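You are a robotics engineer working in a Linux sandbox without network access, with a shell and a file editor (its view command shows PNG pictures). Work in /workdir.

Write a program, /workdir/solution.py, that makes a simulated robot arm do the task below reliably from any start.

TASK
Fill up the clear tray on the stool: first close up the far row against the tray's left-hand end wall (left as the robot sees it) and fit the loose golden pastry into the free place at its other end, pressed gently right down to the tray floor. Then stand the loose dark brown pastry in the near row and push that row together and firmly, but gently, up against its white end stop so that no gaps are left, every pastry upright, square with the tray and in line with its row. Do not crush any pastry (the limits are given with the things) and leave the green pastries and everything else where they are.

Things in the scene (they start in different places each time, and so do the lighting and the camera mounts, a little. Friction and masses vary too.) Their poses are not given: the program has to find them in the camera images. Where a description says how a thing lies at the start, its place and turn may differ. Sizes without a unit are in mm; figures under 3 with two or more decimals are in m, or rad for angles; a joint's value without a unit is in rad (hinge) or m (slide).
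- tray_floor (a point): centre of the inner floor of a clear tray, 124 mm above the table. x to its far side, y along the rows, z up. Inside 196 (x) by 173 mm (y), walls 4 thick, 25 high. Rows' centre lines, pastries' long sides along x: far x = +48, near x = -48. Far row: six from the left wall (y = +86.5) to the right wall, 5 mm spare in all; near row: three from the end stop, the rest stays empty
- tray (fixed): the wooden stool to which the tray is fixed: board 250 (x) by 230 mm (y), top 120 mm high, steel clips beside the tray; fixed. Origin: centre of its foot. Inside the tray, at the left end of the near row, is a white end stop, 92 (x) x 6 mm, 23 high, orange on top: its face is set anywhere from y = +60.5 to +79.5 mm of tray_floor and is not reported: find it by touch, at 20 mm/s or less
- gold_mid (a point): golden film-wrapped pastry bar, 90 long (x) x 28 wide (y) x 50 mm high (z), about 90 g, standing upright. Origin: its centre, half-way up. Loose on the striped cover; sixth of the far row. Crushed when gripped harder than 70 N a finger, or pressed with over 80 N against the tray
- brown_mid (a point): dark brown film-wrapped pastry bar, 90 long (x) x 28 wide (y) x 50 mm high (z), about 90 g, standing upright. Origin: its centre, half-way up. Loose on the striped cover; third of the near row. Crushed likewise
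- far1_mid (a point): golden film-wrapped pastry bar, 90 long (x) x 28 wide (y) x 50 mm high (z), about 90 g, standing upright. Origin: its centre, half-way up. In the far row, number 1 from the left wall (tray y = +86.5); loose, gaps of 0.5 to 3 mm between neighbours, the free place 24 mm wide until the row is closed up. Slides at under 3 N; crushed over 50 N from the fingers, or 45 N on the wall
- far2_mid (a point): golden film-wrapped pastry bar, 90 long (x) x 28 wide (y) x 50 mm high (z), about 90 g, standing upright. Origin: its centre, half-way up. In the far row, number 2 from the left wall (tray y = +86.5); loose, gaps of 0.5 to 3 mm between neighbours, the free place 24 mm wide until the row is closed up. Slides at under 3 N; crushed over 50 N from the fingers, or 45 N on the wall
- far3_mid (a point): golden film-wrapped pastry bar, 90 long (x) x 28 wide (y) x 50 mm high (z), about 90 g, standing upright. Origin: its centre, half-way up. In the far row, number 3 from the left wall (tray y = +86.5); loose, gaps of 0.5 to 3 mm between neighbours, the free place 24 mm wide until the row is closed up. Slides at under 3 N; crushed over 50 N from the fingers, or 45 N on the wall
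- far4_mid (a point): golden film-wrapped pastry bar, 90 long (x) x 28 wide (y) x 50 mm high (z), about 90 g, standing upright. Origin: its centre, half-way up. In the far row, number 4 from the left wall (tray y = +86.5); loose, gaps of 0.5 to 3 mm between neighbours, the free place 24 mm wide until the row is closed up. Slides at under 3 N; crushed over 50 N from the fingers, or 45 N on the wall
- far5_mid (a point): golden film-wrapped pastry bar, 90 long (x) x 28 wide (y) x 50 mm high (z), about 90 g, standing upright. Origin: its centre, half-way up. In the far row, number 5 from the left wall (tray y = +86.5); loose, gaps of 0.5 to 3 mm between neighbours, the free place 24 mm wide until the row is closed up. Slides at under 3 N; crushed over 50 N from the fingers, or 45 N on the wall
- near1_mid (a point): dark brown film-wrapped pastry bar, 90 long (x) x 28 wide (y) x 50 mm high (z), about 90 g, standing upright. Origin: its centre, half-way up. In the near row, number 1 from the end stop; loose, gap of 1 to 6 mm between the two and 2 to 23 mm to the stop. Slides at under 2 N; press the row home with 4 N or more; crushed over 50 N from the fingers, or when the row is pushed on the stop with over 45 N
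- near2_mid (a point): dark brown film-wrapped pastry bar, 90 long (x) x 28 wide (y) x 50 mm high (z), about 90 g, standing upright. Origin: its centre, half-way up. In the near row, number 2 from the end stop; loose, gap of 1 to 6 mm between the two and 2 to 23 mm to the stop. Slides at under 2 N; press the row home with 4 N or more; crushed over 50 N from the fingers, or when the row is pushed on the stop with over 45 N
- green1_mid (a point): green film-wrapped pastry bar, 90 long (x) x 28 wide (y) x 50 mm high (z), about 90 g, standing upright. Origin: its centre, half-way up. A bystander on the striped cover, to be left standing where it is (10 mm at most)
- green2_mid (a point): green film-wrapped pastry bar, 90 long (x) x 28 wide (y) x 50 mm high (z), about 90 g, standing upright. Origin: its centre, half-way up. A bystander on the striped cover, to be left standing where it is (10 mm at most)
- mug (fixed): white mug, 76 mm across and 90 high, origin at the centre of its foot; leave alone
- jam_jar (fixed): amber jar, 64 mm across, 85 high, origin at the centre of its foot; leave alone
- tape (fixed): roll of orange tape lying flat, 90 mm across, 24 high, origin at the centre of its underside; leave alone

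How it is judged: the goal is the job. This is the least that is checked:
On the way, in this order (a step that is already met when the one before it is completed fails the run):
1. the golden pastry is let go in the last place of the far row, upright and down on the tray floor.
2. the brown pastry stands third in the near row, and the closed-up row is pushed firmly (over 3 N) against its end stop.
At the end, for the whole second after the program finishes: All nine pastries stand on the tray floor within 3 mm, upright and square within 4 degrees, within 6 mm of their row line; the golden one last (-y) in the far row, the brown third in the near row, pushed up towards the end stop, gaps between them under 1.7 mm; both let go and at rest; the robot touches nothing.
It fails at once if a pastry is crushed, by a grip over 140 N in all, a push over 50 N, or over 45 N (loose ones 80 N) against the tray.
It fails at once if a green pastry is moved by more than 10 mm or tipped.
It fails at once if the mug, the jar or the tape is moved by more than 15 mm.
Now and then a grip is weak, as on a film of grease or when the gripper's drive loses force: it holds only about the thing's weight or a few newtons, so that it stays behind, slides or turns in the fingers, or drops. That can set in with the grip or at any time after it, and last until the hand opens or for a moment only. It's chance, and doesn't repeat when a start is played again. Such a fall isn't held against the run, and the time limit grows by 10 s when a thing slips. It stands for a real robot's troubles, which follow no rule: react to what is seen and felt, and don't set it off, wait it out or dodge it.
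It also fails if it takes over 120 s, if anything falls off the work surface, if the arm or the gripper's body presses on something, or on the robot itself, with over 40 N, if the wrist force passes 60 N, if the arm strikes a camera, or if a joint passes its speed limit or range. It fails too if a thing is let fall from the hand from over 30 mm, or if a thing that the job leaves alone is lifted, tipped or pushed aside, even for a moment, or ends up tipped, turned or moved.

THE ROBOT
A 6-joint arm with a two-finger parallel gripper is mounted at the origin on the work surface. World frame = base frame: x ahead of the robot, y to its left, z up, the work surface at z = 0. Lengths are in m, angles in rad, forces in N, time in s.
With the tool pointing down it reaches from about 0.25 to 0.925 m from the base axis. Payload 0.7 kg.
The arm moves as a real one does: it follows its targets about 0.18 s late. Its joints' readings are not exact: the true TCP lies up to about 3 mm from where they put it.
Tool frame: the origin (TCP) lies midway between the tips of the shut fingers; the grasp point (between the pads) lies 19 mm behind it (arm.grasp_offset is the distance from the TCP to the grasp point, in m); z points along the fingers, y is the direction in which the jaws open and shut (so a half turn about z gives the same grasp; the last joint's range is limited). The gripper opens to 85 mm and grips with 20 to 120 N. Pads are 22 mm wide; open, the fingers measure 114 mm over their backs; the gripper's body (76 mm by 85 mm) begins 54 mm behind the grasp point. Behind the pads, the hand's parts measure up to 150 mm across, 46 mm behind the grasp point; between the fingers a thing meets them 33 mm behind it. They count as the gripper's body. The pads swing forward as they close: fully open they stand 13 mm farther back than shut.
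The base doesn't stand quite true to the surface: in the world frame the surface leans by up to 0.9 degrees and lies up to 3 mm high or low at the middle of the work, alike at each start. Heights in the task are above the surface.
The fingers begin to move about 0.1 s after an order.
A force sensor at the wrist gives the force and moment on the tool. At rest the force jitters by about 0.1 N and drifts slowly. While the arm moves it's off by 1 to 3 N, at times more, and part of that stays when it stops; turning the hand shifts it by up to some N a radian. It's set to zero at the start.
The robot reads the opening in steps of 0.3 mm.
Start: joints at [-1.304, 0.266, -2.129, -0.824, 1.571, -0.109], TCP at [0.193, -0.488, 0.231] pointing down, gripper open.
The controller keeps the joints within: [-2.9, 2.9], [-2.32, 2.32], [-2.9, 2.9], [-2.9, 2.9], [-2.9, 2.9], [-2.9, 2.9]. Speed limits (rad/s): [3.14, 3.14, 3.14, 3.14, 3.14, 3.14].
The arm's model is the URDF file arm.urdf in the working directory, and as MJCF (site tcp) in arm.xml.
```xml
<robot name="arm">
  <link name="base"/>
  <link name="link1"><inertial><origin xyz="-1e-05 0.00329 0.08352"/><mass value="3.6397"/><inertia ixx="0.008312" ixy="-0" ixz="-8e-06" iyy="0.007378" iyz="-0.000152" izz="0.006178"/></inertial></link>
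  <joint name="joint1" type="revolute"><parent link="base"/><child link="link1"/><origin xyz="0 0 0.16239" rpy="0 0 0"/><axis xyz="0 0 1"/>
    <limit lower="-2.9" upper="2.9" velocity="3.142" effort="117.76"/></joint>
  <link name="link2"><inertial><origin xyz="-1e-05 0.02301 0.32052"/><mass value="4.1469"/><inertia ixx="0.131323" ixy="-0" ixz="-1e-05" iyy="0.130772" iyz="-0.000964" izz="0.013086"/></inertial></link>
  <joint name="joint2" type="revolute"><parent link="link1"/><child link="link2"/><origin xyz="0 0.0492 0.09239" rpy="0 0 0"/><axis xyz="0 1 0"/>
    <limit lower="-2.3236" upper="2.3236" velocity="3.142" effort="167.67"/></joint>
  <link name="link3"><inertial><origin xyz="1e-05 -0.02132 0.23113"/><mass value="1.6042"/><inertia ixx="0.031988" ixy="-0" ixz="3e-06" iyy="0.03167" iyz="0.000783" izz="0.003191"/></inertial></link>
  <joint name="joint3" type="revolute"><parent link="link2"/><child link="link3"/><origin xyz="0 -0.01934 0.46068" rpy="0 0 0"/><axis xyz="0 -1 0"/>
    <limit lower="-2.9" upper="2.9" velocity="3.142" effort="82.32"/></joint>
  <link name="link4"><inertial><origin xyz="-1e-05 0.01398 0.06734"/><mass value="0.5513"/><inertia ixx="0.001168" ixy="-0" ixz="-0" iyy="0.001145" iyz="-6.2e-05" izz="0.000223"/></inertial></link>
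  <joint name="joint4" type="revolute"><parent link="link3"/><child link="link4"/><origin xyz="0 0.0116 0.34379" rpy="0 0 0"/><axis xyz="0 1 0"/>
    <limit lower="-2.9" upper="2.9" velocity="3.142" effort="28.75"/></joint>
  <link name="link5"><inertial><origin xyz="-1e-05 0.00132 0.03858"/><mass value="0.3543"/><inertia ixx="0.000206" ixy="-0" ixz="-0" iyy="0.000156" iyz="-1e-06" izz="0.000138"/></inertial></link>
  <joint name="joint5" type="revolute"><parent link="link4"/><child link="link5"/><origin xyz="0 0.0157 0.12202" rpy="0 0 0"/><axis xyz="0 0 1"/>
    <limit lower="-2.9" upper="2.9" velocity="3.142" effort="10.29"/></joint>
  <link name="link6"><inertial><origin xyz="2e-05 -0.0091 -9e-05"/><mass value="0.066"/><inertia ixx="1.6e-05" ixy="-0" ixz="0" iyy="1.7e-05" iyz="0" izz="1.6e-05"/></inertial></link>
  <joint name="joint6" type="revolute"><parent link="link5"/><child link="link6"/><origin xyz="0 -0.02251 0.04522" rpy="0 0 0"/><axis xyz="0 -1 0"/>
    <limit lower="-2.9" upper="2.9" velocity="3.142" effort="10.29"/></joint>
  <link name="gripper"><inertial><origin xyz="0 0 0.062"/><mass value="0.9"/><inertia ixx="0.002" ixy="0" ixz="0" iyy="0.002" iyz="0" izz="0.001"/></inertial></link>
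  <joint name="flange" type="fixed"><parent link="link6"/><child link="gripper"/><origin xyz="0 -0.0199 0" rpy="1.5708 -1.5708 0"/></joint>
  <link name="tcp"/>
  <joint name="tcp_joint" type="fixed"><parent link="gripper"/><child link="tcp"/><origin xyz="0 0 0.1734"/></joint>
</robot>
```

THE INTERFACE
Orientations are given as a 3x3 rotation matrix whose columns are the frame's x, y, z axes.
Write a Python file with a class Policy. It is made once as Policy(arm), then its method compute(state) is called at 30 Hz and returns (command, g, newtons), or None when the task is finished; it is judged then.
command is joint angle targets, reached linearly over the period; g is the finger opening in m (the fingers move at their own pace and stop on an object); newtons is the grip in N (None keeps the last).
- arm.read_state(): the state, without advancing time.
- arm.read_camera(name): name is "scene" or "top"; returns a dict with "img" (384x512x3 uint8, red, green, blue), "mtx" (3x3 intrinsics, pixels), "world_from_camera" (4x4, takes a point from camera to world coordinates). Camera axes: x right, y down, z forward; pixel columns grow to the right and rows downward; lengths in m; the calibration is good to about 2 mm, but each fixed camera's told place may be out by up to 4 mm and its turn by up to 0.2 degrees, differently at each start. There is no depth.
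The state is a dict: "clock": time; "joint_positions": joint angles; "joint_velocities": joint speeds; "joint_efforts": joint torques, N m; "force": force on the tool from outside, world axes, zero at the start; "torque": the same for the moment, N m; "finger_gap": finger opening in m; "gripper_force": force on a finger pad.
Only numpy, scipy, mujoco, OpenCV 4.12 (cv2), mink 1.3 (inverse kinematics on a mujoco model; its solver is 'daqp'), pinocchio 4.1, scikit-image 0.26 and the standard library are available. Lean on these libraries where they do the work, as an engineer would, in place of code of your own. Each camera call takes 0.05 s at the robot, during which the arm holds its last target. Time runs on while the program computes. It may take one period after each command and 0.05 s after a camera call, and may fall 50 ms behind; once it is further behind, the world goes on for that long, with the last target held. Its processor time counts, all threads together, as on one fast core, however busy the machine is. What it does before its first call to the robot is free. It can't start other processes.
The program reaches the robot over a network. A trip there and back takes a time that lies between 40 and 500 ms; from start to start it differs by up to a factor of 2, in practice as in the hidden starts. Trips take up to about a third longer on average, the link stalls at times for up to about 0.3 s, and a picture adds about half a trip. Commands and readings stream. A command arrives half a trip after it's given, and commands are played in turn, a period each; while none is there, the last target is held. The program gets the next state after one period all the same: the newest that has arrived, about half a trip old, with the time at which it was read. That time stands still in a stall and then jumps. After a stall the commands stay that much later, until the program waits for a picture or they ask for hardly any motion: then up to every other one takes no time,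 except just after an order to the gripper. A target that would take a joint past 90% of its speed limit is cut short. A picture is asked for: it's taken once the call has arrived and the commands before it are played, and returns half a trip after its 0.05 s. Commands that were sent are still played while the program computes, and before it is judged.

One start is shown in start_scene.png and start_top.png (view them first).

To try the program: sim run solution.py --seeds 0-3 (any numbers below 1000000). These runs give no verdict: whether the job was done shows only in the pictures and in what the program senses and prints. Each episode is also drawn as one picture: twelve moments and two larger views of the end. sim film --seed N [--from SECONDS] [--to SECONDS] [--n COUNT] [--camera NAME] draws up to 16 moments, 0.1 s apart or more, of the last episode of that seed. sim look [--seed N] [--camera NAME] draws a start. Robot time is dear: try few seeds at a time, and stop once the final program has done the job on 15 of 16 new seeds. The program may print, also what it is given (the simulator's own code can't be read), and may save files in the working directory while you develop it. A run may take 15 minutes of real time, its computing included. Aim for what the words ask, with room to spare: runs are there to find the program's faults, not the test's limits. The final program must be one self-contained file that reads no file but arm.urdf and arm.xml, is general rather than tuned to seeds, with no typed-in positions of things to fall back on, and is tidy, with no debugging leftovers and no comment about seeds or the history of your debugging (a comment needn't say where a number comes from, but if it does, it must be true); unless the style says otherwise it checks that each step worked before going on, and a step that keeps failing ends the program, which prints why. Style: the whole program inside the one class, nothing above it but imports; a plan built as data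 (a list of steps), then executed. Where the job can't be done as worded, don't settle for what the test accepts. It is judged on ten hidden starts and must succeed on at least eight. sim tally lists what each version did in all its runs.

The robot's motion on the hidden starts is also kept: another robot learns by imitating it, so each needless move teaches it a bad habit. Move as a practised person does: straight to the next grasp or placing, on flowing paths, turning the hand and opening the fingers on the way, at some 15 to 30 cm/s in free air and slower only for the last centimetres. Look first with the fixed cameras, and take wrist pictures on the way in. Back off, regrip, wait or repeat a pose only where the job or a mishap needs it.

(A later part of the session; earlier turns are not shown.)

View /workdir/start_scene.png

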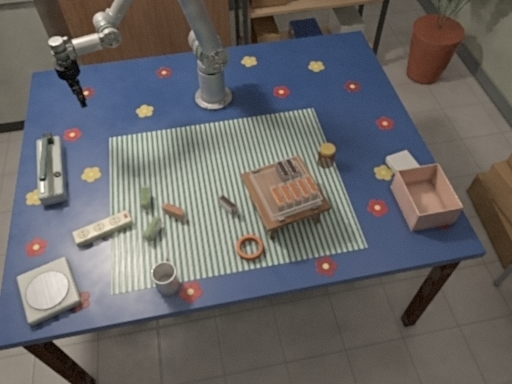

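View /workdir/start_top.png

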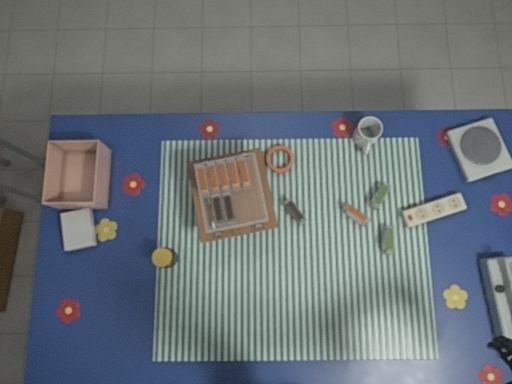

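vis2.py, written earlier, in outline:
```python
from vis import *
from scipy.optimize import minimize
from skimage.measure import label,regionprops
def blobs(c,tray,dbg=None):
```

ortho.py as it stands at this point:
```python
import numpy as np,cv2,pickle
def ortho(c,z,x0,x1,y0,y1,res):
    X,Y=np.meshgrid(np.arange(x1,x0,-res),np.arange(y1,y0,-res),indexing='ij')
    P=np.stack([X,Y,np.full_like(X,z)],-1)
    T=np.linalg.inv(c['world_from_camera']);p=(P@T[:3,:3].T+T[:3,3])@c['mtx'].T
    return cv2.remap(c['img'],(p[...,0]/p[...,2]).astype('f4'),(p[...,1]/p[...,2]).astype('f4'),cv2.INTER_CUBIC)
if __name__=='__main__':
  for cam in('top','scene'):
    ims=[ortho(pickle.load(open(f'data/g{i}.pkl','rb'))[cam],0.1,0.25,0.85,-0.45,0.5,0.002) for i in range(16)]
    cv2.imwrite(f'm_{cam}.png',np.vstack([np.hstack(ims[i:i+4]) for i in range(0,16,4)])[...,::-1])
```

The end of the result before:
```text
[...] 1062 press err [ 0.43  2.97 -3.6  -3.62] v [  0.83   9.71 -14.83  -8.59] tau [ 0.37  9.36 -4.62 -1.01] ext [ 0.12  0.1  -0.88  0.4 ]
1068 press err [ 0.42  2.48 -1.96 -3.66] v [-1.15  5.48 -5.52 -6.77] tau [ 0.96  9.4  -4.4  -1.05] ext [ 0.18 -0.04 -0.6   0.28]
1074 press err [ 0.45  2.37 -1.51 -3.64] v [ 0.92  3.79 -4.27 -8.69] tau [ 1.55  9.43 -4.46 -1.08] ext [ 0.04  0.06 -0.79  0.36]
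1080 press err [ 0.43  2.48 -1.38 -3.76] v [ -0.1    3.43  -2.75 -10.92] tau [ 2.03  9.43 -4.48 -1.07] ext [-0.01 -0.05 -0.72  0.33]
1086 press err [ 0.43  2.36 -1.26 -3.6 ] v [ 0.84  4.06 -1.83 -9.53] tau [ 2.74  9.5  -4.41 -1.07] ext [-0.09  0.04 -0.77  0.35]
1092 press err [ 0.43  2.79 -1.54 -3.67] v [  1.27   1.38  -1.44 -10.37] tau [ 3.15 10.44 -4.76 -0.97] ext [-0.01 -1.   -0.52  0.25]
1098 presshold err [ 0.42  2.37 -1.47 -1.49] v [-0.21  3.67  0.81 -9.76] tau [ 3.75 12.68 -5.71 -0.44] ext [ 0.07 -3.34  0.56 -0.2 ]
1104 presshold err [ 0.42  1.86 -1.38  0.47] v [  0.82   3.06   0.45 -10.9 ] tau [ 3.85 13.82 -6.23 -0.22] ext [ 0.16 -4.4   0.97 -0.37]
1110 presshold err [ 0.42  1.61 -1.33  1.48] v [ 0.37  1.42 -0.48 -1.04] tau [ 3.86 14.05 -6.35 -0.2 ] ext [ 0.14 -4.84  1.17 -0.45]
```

```bash
cd /workdir; cat > exp3_body.py <<'E'
class Policy(Base):
    def run(s):
        a=np.radians(-8.41)
        def T(x,y,z,b=0): return [0.55998+np.cos(a)*x-np.sin(a)*y,0.26394+np.sin(a)*x+np.cos(a)*y,0.1206+z,a+b]
        ey=np.array([-np.sin(a),np.cos(a),0])
        s.g=0
        yield from s.move(T(0,-.15,.1))
        for b,dep in((0,.005),(0,.015),(0,.022),(0,.028),(0,.034),(0,.040),(-np.pi/2,.005),(-np.pi/2,.022),(-np.pi/2,.034)):
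            yield from s.move(T(0,-.150,-dep,b));yield from s.move(T(0,-.140,-dep,b),.02);yield from s.wait(.3)
            r=yield from s.guard(ey,.025,.006,3);yield from s.wait(.7)
            print(b,dep,r,'half width %.1f'%(-115-1e3*(s.pos[:3]-T(0,0,0)[:3])@ey),s.f.round(1))
            yield from s.move(T(0,-.150,-dep,b))
E
cat exp_base.py exp3_body.py > exp3.py; sim run exp3.py --seeds 0
```

```text
seed 0: ran (52.4 s)
  peaks (forces smoothed over 0.04 s; joint_speed as a share of its limit): {'wrist_N': 24.44, 'joint_speed': 0.37}
  printed:
    0 0.005 True half width 6.3 [ -7.4 -11.5   6.2]
    0 0.015 True half width 13.4 [ -8.  -12.5   6.6]
    0 0.022 True half width 13.6 [ -8.3 -13.2   7.6]
    0 0.028 True half width 14.3 [ -9.2 -17.    9.4]
    0 0.034 True half width 18.9 [-10.3 -17.7  10.4]
    0 0.04 True half width 23.6 [-12.4 -18.7  12.4]
    -1.5707963267948966 0.005 True half width 10.7 [ -4.5 -11.8   5.9]
    -1.5707963267948966 0.022 True half width 11.0 [ -8.8 -15.   10.9]
    -1.5707963267948966 0.034 True half width 11.1 [ -8.2 -13.6  10.5]
seed 0 drawn, picture: /workdir/pics/film_19_0.png
1 run
```

```bash
cd /workdir; mkdir -p looks; time (for i in $(seq 100 219); do sim look --seed $i --camera top >/dev/null; mv pics/look_$i*.png looks/t$i.png; done); ls looks | wc -l; python -c "
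import pickle,numpy as np
np.set_printoptions(precision=3,suppress=True,linewidth=150)
for i in range(8):
  c=pickle.load(open(f'data/g{i}.pkl','rb'))['top'];print(c['world_from_camera'][:3,2:].T.ravel(),c['mtx'][[0,0,1],[0,2,2]])"
```

```text
0
[ 0.212  0.004 -0.977  0.392  0.067  1.225] [382.225 258.029 196.342]
[ 0.22   0.007 -0.975  0.377  0.076  1.247] [382.225 258.029 196.342]
[ 0.215 -0.018 -0.977  0.387  0.094  1.251] [382.225 258.029 196.342]
[ 0.221  0.022 -0.975  0.378  0.063  1.252] [382.225 258.029 196.342]
[ 0.186  0.018 -0.982  0.4    0.077  1.252] [382.225 258.029 196.342]
[ 0.208 -0.012 -0.978  0.386  0.089  1.239] [382.225 258.029 196.342]
[ 0.196  0.007 -0.981  0.414  0.062  1.24 ] [382.225 258.029 196.342]
[ 0.223  0.024 -0.975  0.375  0.068  1.231] [382.225 258.029 196.342]
mv: cannot stat 'pics/look_100*.png': No such file or directory
mv: cannot stat 'pics/look_101*.png': No such file or directory
mv: cannot stat 'pics/look_102*.png': No such file or directory
mv: cannot stat 'pics/look_103*.png': No such file or directory
mv: cannot stat 'pics/look_104*.png': No such file or directory
mv: cannot stat 'pics/look_105*.png': No such file or directory
mv: cannot stat 'pics/look_106*.png': No such file or directory
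mv: cannot stat 'pics/look_107*.png': No such file or directory
mv: cannot stat 'pics/look_108*.png': No such file or directory
mv: cannot stat 'pics/look_109*.png': No such file or directory
mv: cannot stat 'pics/look_110*.png': No such file or directory
mv: cannot stat 'pics/look_111*.png': No such file or directory
mv: cannot stat 'pics/look_112*.png': No such file or directory
mv: cannot stat 'pics/look_113*.png': No such file or directory
mv: cannot stat 'pics/look_114*.png': No such file or directory
mv: cannot stat 'pics/look_115*.png': No such file or directory
mv: cannot stat 'pics/look_116*.png': No such file or directory
mv: cannot stat 'pics/look_117*.png': No such file or directory
mv: cannot stat 'pics/look_118*.png': No such file or directory
mv: cannot stat 'pics/look_119*.png': No such file or directory
mv: cannot stat 'pics/look_120*.png': No such file or directory
mv: cannot stat 'pics/look_121*.png': No such file or directory
mv: cannot stat 'pics/look_122*.png': No such file or directory
mv: cannot stat 'pics/look_123*.png': No such file or directory
mv: cannot stat 'pics/look_124*.png': No such file or directory
mv: cannot stat 'pics/look_125*.png': No such file or directory
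mv: cannot stat 'pics/look_126*.png': No such file or directory
mv: cannot stat 'pics/look_127*.png': No such file or directory
mv: cannot stat 'pics/look_128*.png': No such file or directory
mv: cannot stat 'pics/look_129*.png': No such file or directory
mv: cannot stat 'pics/look_130*.png': No such file or directory
mv: cannot stat 'pics/look_131*.png': No such file or directory
mv: cannot stat 'pics/look_132*.png': No such file or directory
mv: cannot stat 'pics/look_133*.png': No such file or directory
mv: cannot stat 'pics/look_134*.png': No such file or directory
mv: cannot stat 'pics/look_135*.png': No such file or directory
mv: cannot stat 'pics/look_136*.png': No such file or directory
mv: cannot stat 'pics/look_137*.png': No such file or directory
mv: cannot stat 'pics/look_138*.png': No such file or directory
mv: cannot stat 'pics/look_139*.png': No such file or directory
mv: cannot stat 'pics/look_140*.png': No such file or directory
mv: cannot stat 'pics/look_141*.png': No such file or directory
mv: cannot stat 'pics/look_142*.png': No such file or directory
mv: cannot stat 'pics/look_143*.png': No such file or directory
mv: cannot stat 'pics/look_144*.png': No such file or directory
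mv: cannot stat 'pics/look_145*.png': No such file or directory
mv: cannot stat 'pics/look_146*.png': No such file or directory
mv: cannot stat 'pics/look_147*.png': No such file or directory
mv: cannot stat 'pics/look_148*.png': No such file or directory
mv: cannot stat 'pics/look_149*.png': No such file or directory
mv: cannot stat 'pics/look_150*.png': No such file or directory
mv: cannot stat 'pics/look_151*.png': No such file or directory
mv: cannot stat 'pics/look_152*.png': No such file or directory
mv: cannot stat 'pics/look_153*.png': No such file or directory
mv: cannot stat 'pics/look_154*.png': No such file or directory
mv: cannot stat 'pics/look_155*.png': No such file or directory
mv: cannot stat 'pics/look_156*.png': No such file or directory
mv: cannot stat 'pics/look_157*.png': No such file or directory
mv: cannot stat 'pics/look_158*.png': No such file or directory
mv: cannot stat 'pics/look_159*.png': No such file or directory
mv: cannot stat 'pics/look_160*.png': No such file or directory
mv: cannot stat 'pics/look_161*.png': No such file or directory
mv: cannot stat 'pics/look_162*.png': No such file or directory
mv: cannot stat 'pics/look_163*.png': No such file or directory
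mv: cannot stat 'pics/look_164*.png': No such file or directory
mv: cannot stat 'pics/look_165*.png': No such file or directory
mv: cannot stat 'pics/look_166*.png': No such file or directory
mv: cannot stat 'pics/look_167*.png': No such file or directory
mv: cannot stat 'pics/look_168*.png': No such file or directory
mv: cannot stat 'pics/look_169*.png': No such file or directory
mv: cannot stat 'pics/look_170*.png': No such file or directory
mv: cannot stat 'pics/look_171*.png': No such file or directory
mv: cannot stat 'pics/look_172*.png': No such file or directory
mv: cannot stat 'pics/look_173*.png': No such file or directory
mv: cannot stat 'pics/look_174*.png': No such file or directory
mv: cannot stat 'pics/look_175*.png': No such file or directory
mv: cannot stat 'pics/look_176*.png': No such file or directory
mv: cannot stat 'pics/look_177*.png': No such file or directory
mv: cannot stat 'pics/look_178*.png': No such file or directory
mv: cannot stat 'pics/look_179*.png': No such file or directory
mv: cannot stat 'pics/look_180*.png': No such file or directory
mv: cannot stat 'pics/look_181*.png': No such file or directory
mv: cannot stat 'pics/look_182*.png': No such file or directory
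mv: cannot stat 'pics/look_183*.png': No such file or directory
mv: cannot stat 'pics/look_184*.png': No such file or directory
mv: cannot stat 'pics/look_185*.png': No such file or directory
mv: cannot stat 'pics/look_186*.png': No such file or directory
mv: cannot stat 'pics/look_187*.png': No such file or directory
mv: cannot stat 'pics/look_188*.png': No such file or directory
mv: cannot stat 'pics/look_189*.png': No such file or directory
mv: cannot stat 'pics/look_190*.png': No such file or directory
mv: cannot stat 'pics/look_191*.png': No such file or directory
mv: cannot stat 'pics/look_192*.png': No such file or directory
mv: cannot stat 'pics/look_193*.png': No such file or directory
mv: cannot stat 'pics/look_194*.png': No such file or directory
mv: cannot stat 'pics/look_195*.png': No such file or directory
mv: cannot stat 'pics/look_196*.png': No such file or directory
mv: cannot stat 'pics/look_197*.png': No such file or directory
mv: cannot stat 'pics/look_198*.png': No such file or directory
mv: cannot stat 'pics/look_199*.png': No such file or directory
mv: cannot stat 'pics/look_200*.png': No such file or directory
mv: cannot stat 'pics/look_201*.png': No such file or directory
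mv: cannot stat 'pics/look_202*.png': No such file or directory
mv: cannot stat 'pics/look_203*.png': No such file or directory
mv: cannot stat 'pics/look_204*.png': No such file or directory
mv: cannot stat 'pics/look_205*.png': No such file or directory
mv: cannot stat 'pics/look_206*.png': No such file or directory
mv: cannot stat 'pics/look_207*.png': No such file or directory
mv: cannot stat 'pics/look_208*.png': No such file or directory
mv: cannot stat 'pics/look_209*.png': No such file or directory
mv: cannot stat 'pics/look_210*.png': No such file or directory
mv: cannot stat 'pics/look_211*.png': No such file or directory
mv: cannot stat 'pics/look_212*.png': No such file or directory
mv: cannot stat 'pics/look_213*.png': No such file or directory
mv: cannot stat 'pics/look_214*.png': No such file or directory
mv: cannot stat 'pics/look_215*.png': No such file or directory
mv: cannot stat 'pics/look_216*.png': No such file or directory
mv: cannot stat 'pics/look_217*.png': No such file or directory
mv: cannot stat 'pics/look_218*.png': No such file or directory
mv: cannot stat 'pics/look_219*.png': No such file or directory

real	3m41.045s
user	0m3.283s
sys	0m0.843s
```

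```bash
cd /workdir; ls pics | head -5; ls pics | wc -l; ls pics | tail -8
```

```text
film_17_0.png
film_18_0.png
film_19_0.png
look_1.png
look_10.png
125
look_93.png
look_94.png
look_95.png
look_96.png
look_97.png
look_98.png
look_99.png
part_0_4.png
```

```bash
cd /workdir; for k in $(seq 2 121); do mv pics/look_$k.png looks/t$((k+98)).png; done; cat > survey.py <<'E'
from vis2 import *
from ortho import ortho
from scipy.spatial.transform import Rotation as Ro
C=[pickle.load(open(f'data/g{i}.pkl','rb'))['top'] for i in range(16)]
T=np.eye(4);T[:3,3]=np.mean([c['world_from_camera'][:3,3] for c in C],0);T[:3,:3]=Ro.from_matrix([c['world_from_camera'][:3,:3] for c in C]).mean().as_matrix()
def load(i): return dict(img=cv2.imread(f'looks/t{i}.png')[...,::-1].copy(),mtx=C[0]['mtx'],world_from_camera=T)
if __name__=='__main__':
  rows=[];ims={}
  for i in range(100,220):
    c=load(i);p=fit(c,coarse(c))[0];o=blobs(c,p)
    ok={n:[b for b in o[n] if .05<b[3]<.085 and b[4]<.033 and b[5]>.85 and b[0]<.76] for n in o}
    if [len(ok[n]) for n in ok]!=[1,1,2]: print(i,[len(ok[n]) for n in ok])
    for n in('gold','brown'):
      for b in ok[n][:1]:
        l=(np.r_[b[:2],0]-np.r_[p[:2],0])@rot(p[2]);ds=np.linalg.norm(np.maximum(abs(l[:2])-[.125,.115],0))
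        oth=[np.hypot(b[0]-x[0],b[1]-x[1]) for m in ok for x in ok[m] if x is not b]
        rows.append((i,ds*1e3,min(oth)*1e3,np.degrees(b[2]-p[2]),b[0],b[1],p[0],p[1],np.degrees(p[2])))
    ims[i]=ortho(c,.08,.3,.85,-.45,.25,.002)
  r=np.array(rows);np.set_printoptions(precision=2,suppress=True,linewidth=150)
  print(np.percentile(r,[0,2,10,50,90,98,100],axis=0));a=r[np.argsort(r[:,1])][:14];print(a);b=r[np.argsort(r[:,2])][:20:2];print(b)
  ids=list(a[:10,0])+list(b[:,0]);cv2.imwrite('z1.png',np.vstack([np.hstack([ims[int(k)] for k in ids[j:j+5]]) for j in range(0,20,5)])[...,::-1])
E
python survey.py
```

View /workdir/z1.png

```text
mv: cannot stat 'pics/look_2.png': No such file or directory
[ WARN:0@0.335] global loadsave.cpp:275 findDecoder imread_('looks/t100.png'): can't open/read file: check file path/integrity
Traceback (most recent call last):
  File "/workdir/survey.py", line 10, in <module>
    c=load(i);p=fit(c,coarse(c))[0];o=blobs(c,p)
  File "/workdir/survey.py", line 6, in load
    def load(i): return dict(img=cv2.imread(f'looks/t{i}.png')[...,::-1].copy(),mtx=C[0]['mtx'],world_from_camera=T)
                                 ~~~~~~~~~~~~~~~~~~~~~~~~~~~~~^^^^^^^^^^
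TypeError: 'NoneType' object is not subscriptable
```

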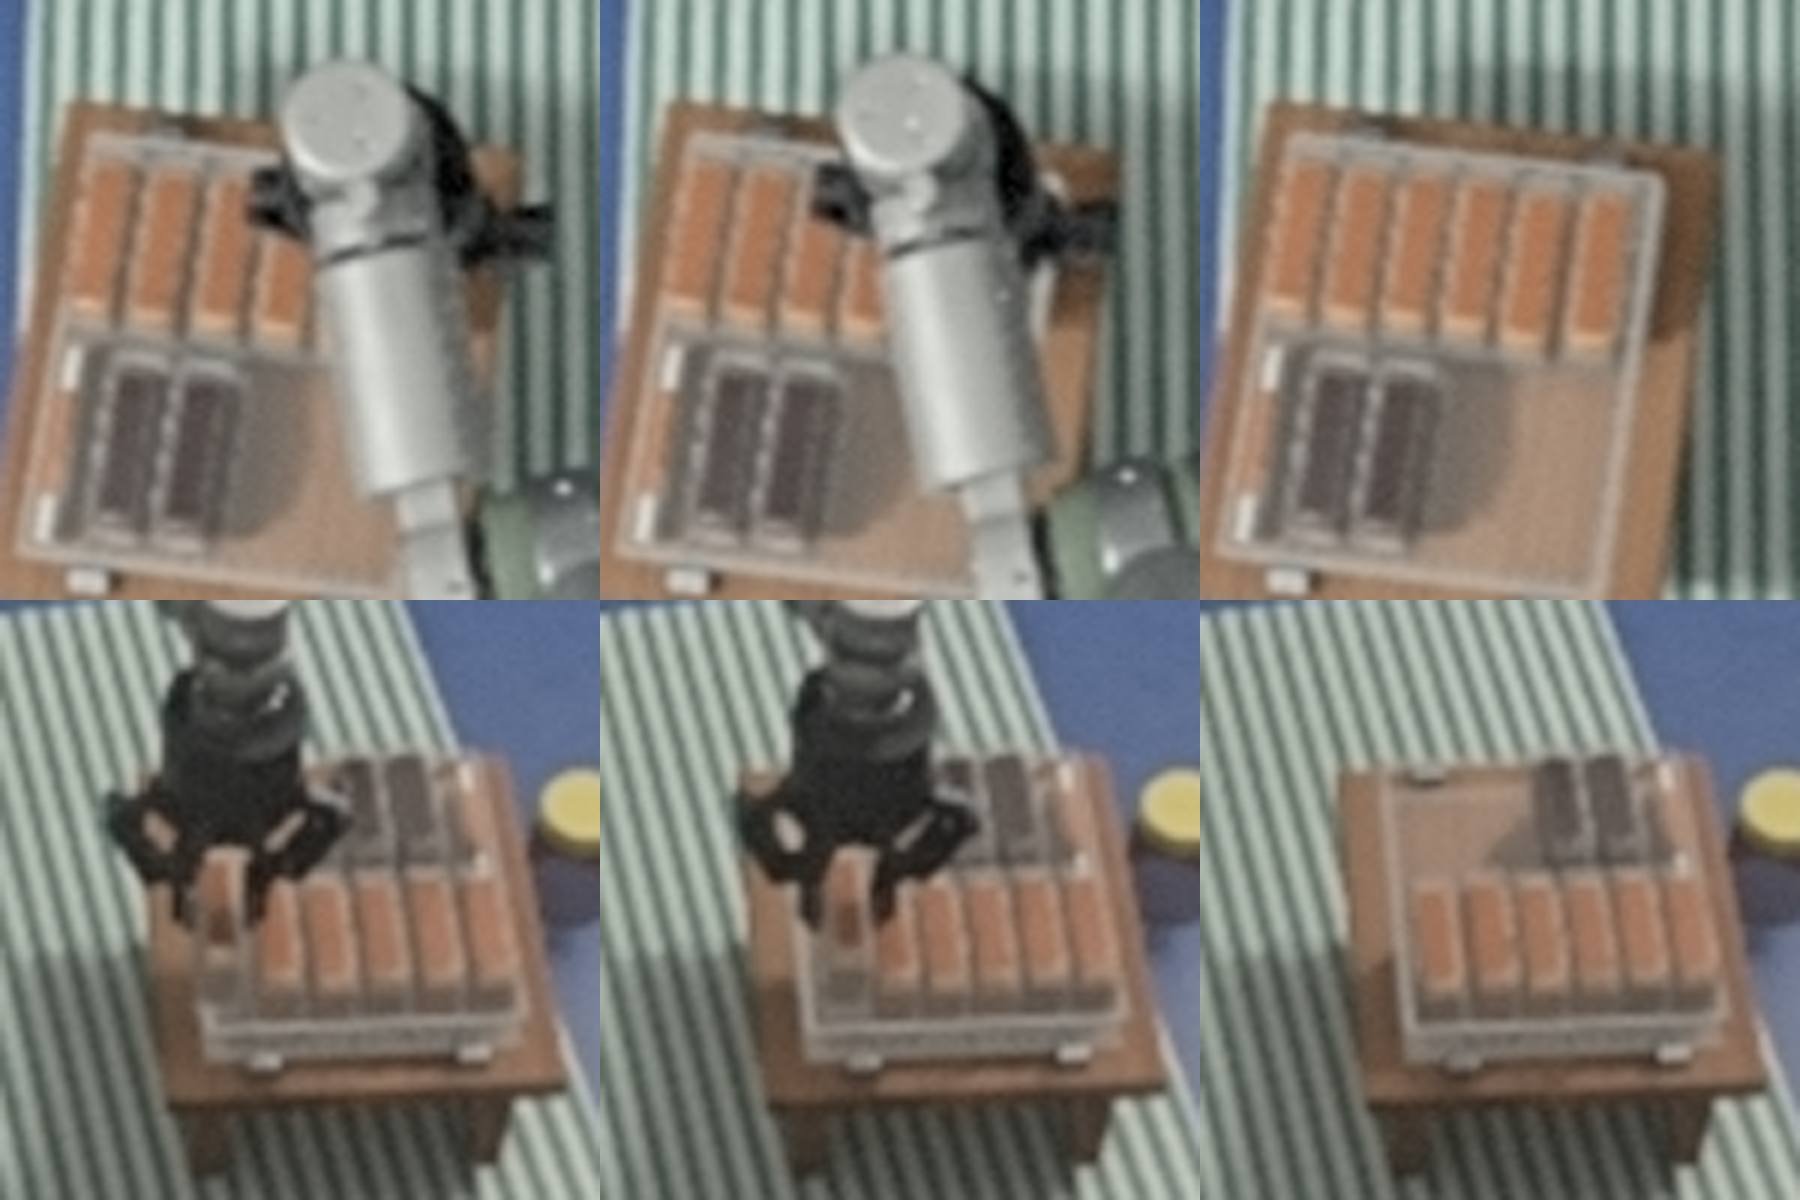

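```bash
cd /workdir; ls pics; mv pics/look_122.png looks/t220.png; for k in $(seq 101 220); do mv looks/t$k.png looks/t$((k-1)).png; done; python survey.py
```

View /workdir/z1.png

```text
film_17_0.png
film_18_0.png
film_19_0.png
look_1.png
look_122.png
part_0_4.png
124 [1, 0, 2]
125 [1, 1, 1]
143 [0, 1, 2]
147 [1, 1, 1]
149 [1, 1, 1]
156 [1, 1, 1]
157 [1, 0, 2]
171 [0, 0, 2]
172 [1, 2, 2]
173 [1, 0, 1]
180 [1, 0, 2]
193 [1, 1, 1]
199 [1, 0, 1]
214 [1, 1, 1]
216 [1, 0, 2]
217 [0, 1, 2]
[[100.    32.35  59.07 -96.64   0.35  -0.39   0.42   0.03 -12.01]
 [102.    59.46  73.4  -89.65   0.37  -0.36   0.45   0.04 -10.87]
 [111.    93.86  93.31 -74.34   0.42  -0.31   0.47   0.08  -5.95]
 [158.5  234.2  121.96 -10.35   0.54  -0.19   0.55   0.15   1.31]
 [207.   372.33 180.27  65.2    0.65  -0.07   0.62   0.26  10.48]
 [216.42 464.78 207.75  83.18   0.69  -0.03   0.65   0.31  12.94]
 [219.   525.78 235.41  96.93   0.71   0.02   0.66   0.33  14.53]]
[[137.    32.35 148.28 -11.31   0.65  -0.09   0.49   0.04   5.3 ]
 [153.    44.47 178.51 -78.44   0.43  -0.08   0.54   0.09   8.04]
 [181.    44.62 154.61 -22.43   0.62  -0.07   0.51   0.08   2.68]
 [114.    49.86 167.78 -51.11   0.43  -0.11   0.53   0.07   4.91]
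 [211.    58.29 167.1   61.66   0.55  -0.04   0.62   0.14   3.02]
 [213.    60.31 129.74  80.81   0.53  -0.03   0.56   0.14  -1.97]
 [207.    60.49 150.02 -13.61   0.7   -0.05   0.55   0.11   3.25]
 [166.    63.5  126.84 -78.28   0.55  -0.1    0.5    0.09  -5.03]
 [139.    66.79 134.78 -74.78   0.57  -0.06   0.51   0.13  -8.29]
 [200.    67.2   96.15 -82.57   0.6   -0.05   0.48   0.13  -3.3 ]
 [111.    70.04  92.93  67.16   0.55  -0.1    0.57   0.09   5.77]
 [163.    70.75 207.9   42.53   0.68  -0.09   0.58   0.08   9.04]
 [186.    74.67 177.5  -49.39   0.49  -0.07   0.63   0.13   4.86]
 [118.    77.4  179.19 -61.62   0.68  -0.11   0.65   0.09  -1.79]]
[[212.   169.92  59.07  53.77   0.54  -0.25   0.59   0.04   7.66]
 [176.   296.05  68.36 -22.2    0.48  -0.21   0.55   0.21   7.81]
 [194.   351.28  73.38   2.36   0.56  -0.24   0.59   0.23  -0.9 ]
 [179.   247.55  75.27  29.87   0.54  -0.05   0.55   0.32  -9.7 ]
 [195.   188.24  78.52 -34.37   0.57  -0.22   0.47   0.09  -4.69]
 [128.   343.    80.84  10.85   0.53  -0.33   0.49   0.13   0.05]
 [154.   372.3   82.86  40.81   0.6   -0.21   0.43   0.27  -1.86]
 [132.   245.13  86.46 -28.65   0.55  -0.26   0.54   0.1   11.53]
 [184.   183.6   90.47 -18.53   0.53  -0.2    0.51   0.1    8.01]
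 [120.   161.26  91.09 -64.05   0.48  -0.08   0.61   0.21   5.42]]
```

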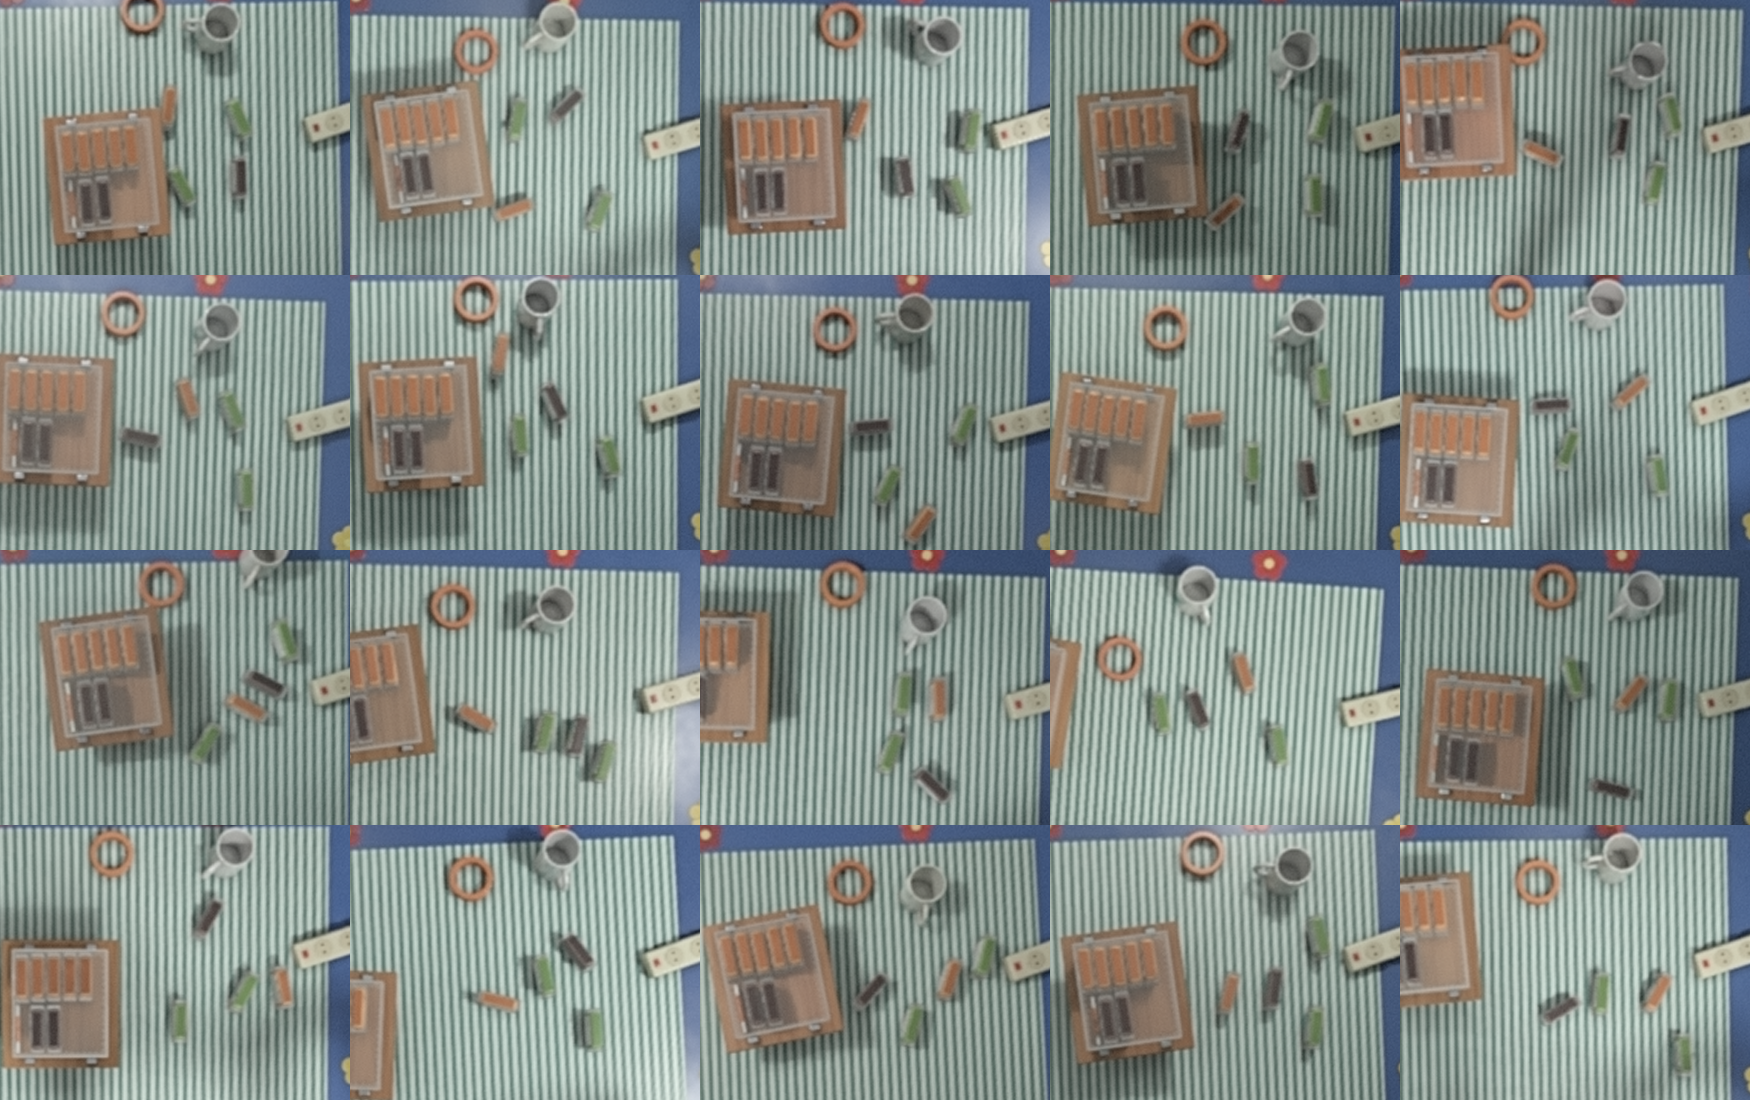

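```bash
cd /workdir; python -c "
from survey import *
ids=[124,143,157,171,172,173,180,199,216,217,125,147]
ims=[ortho(load(i),.05,.3,.85,-.45,.25,.0015) for i in ids]
cv2.imwrite('z1.png',np.vstack([np.hstack(ims[j:j+4]) for j in range(0,12,4)])[...,::-1])"
```

View /workdir/z1.png

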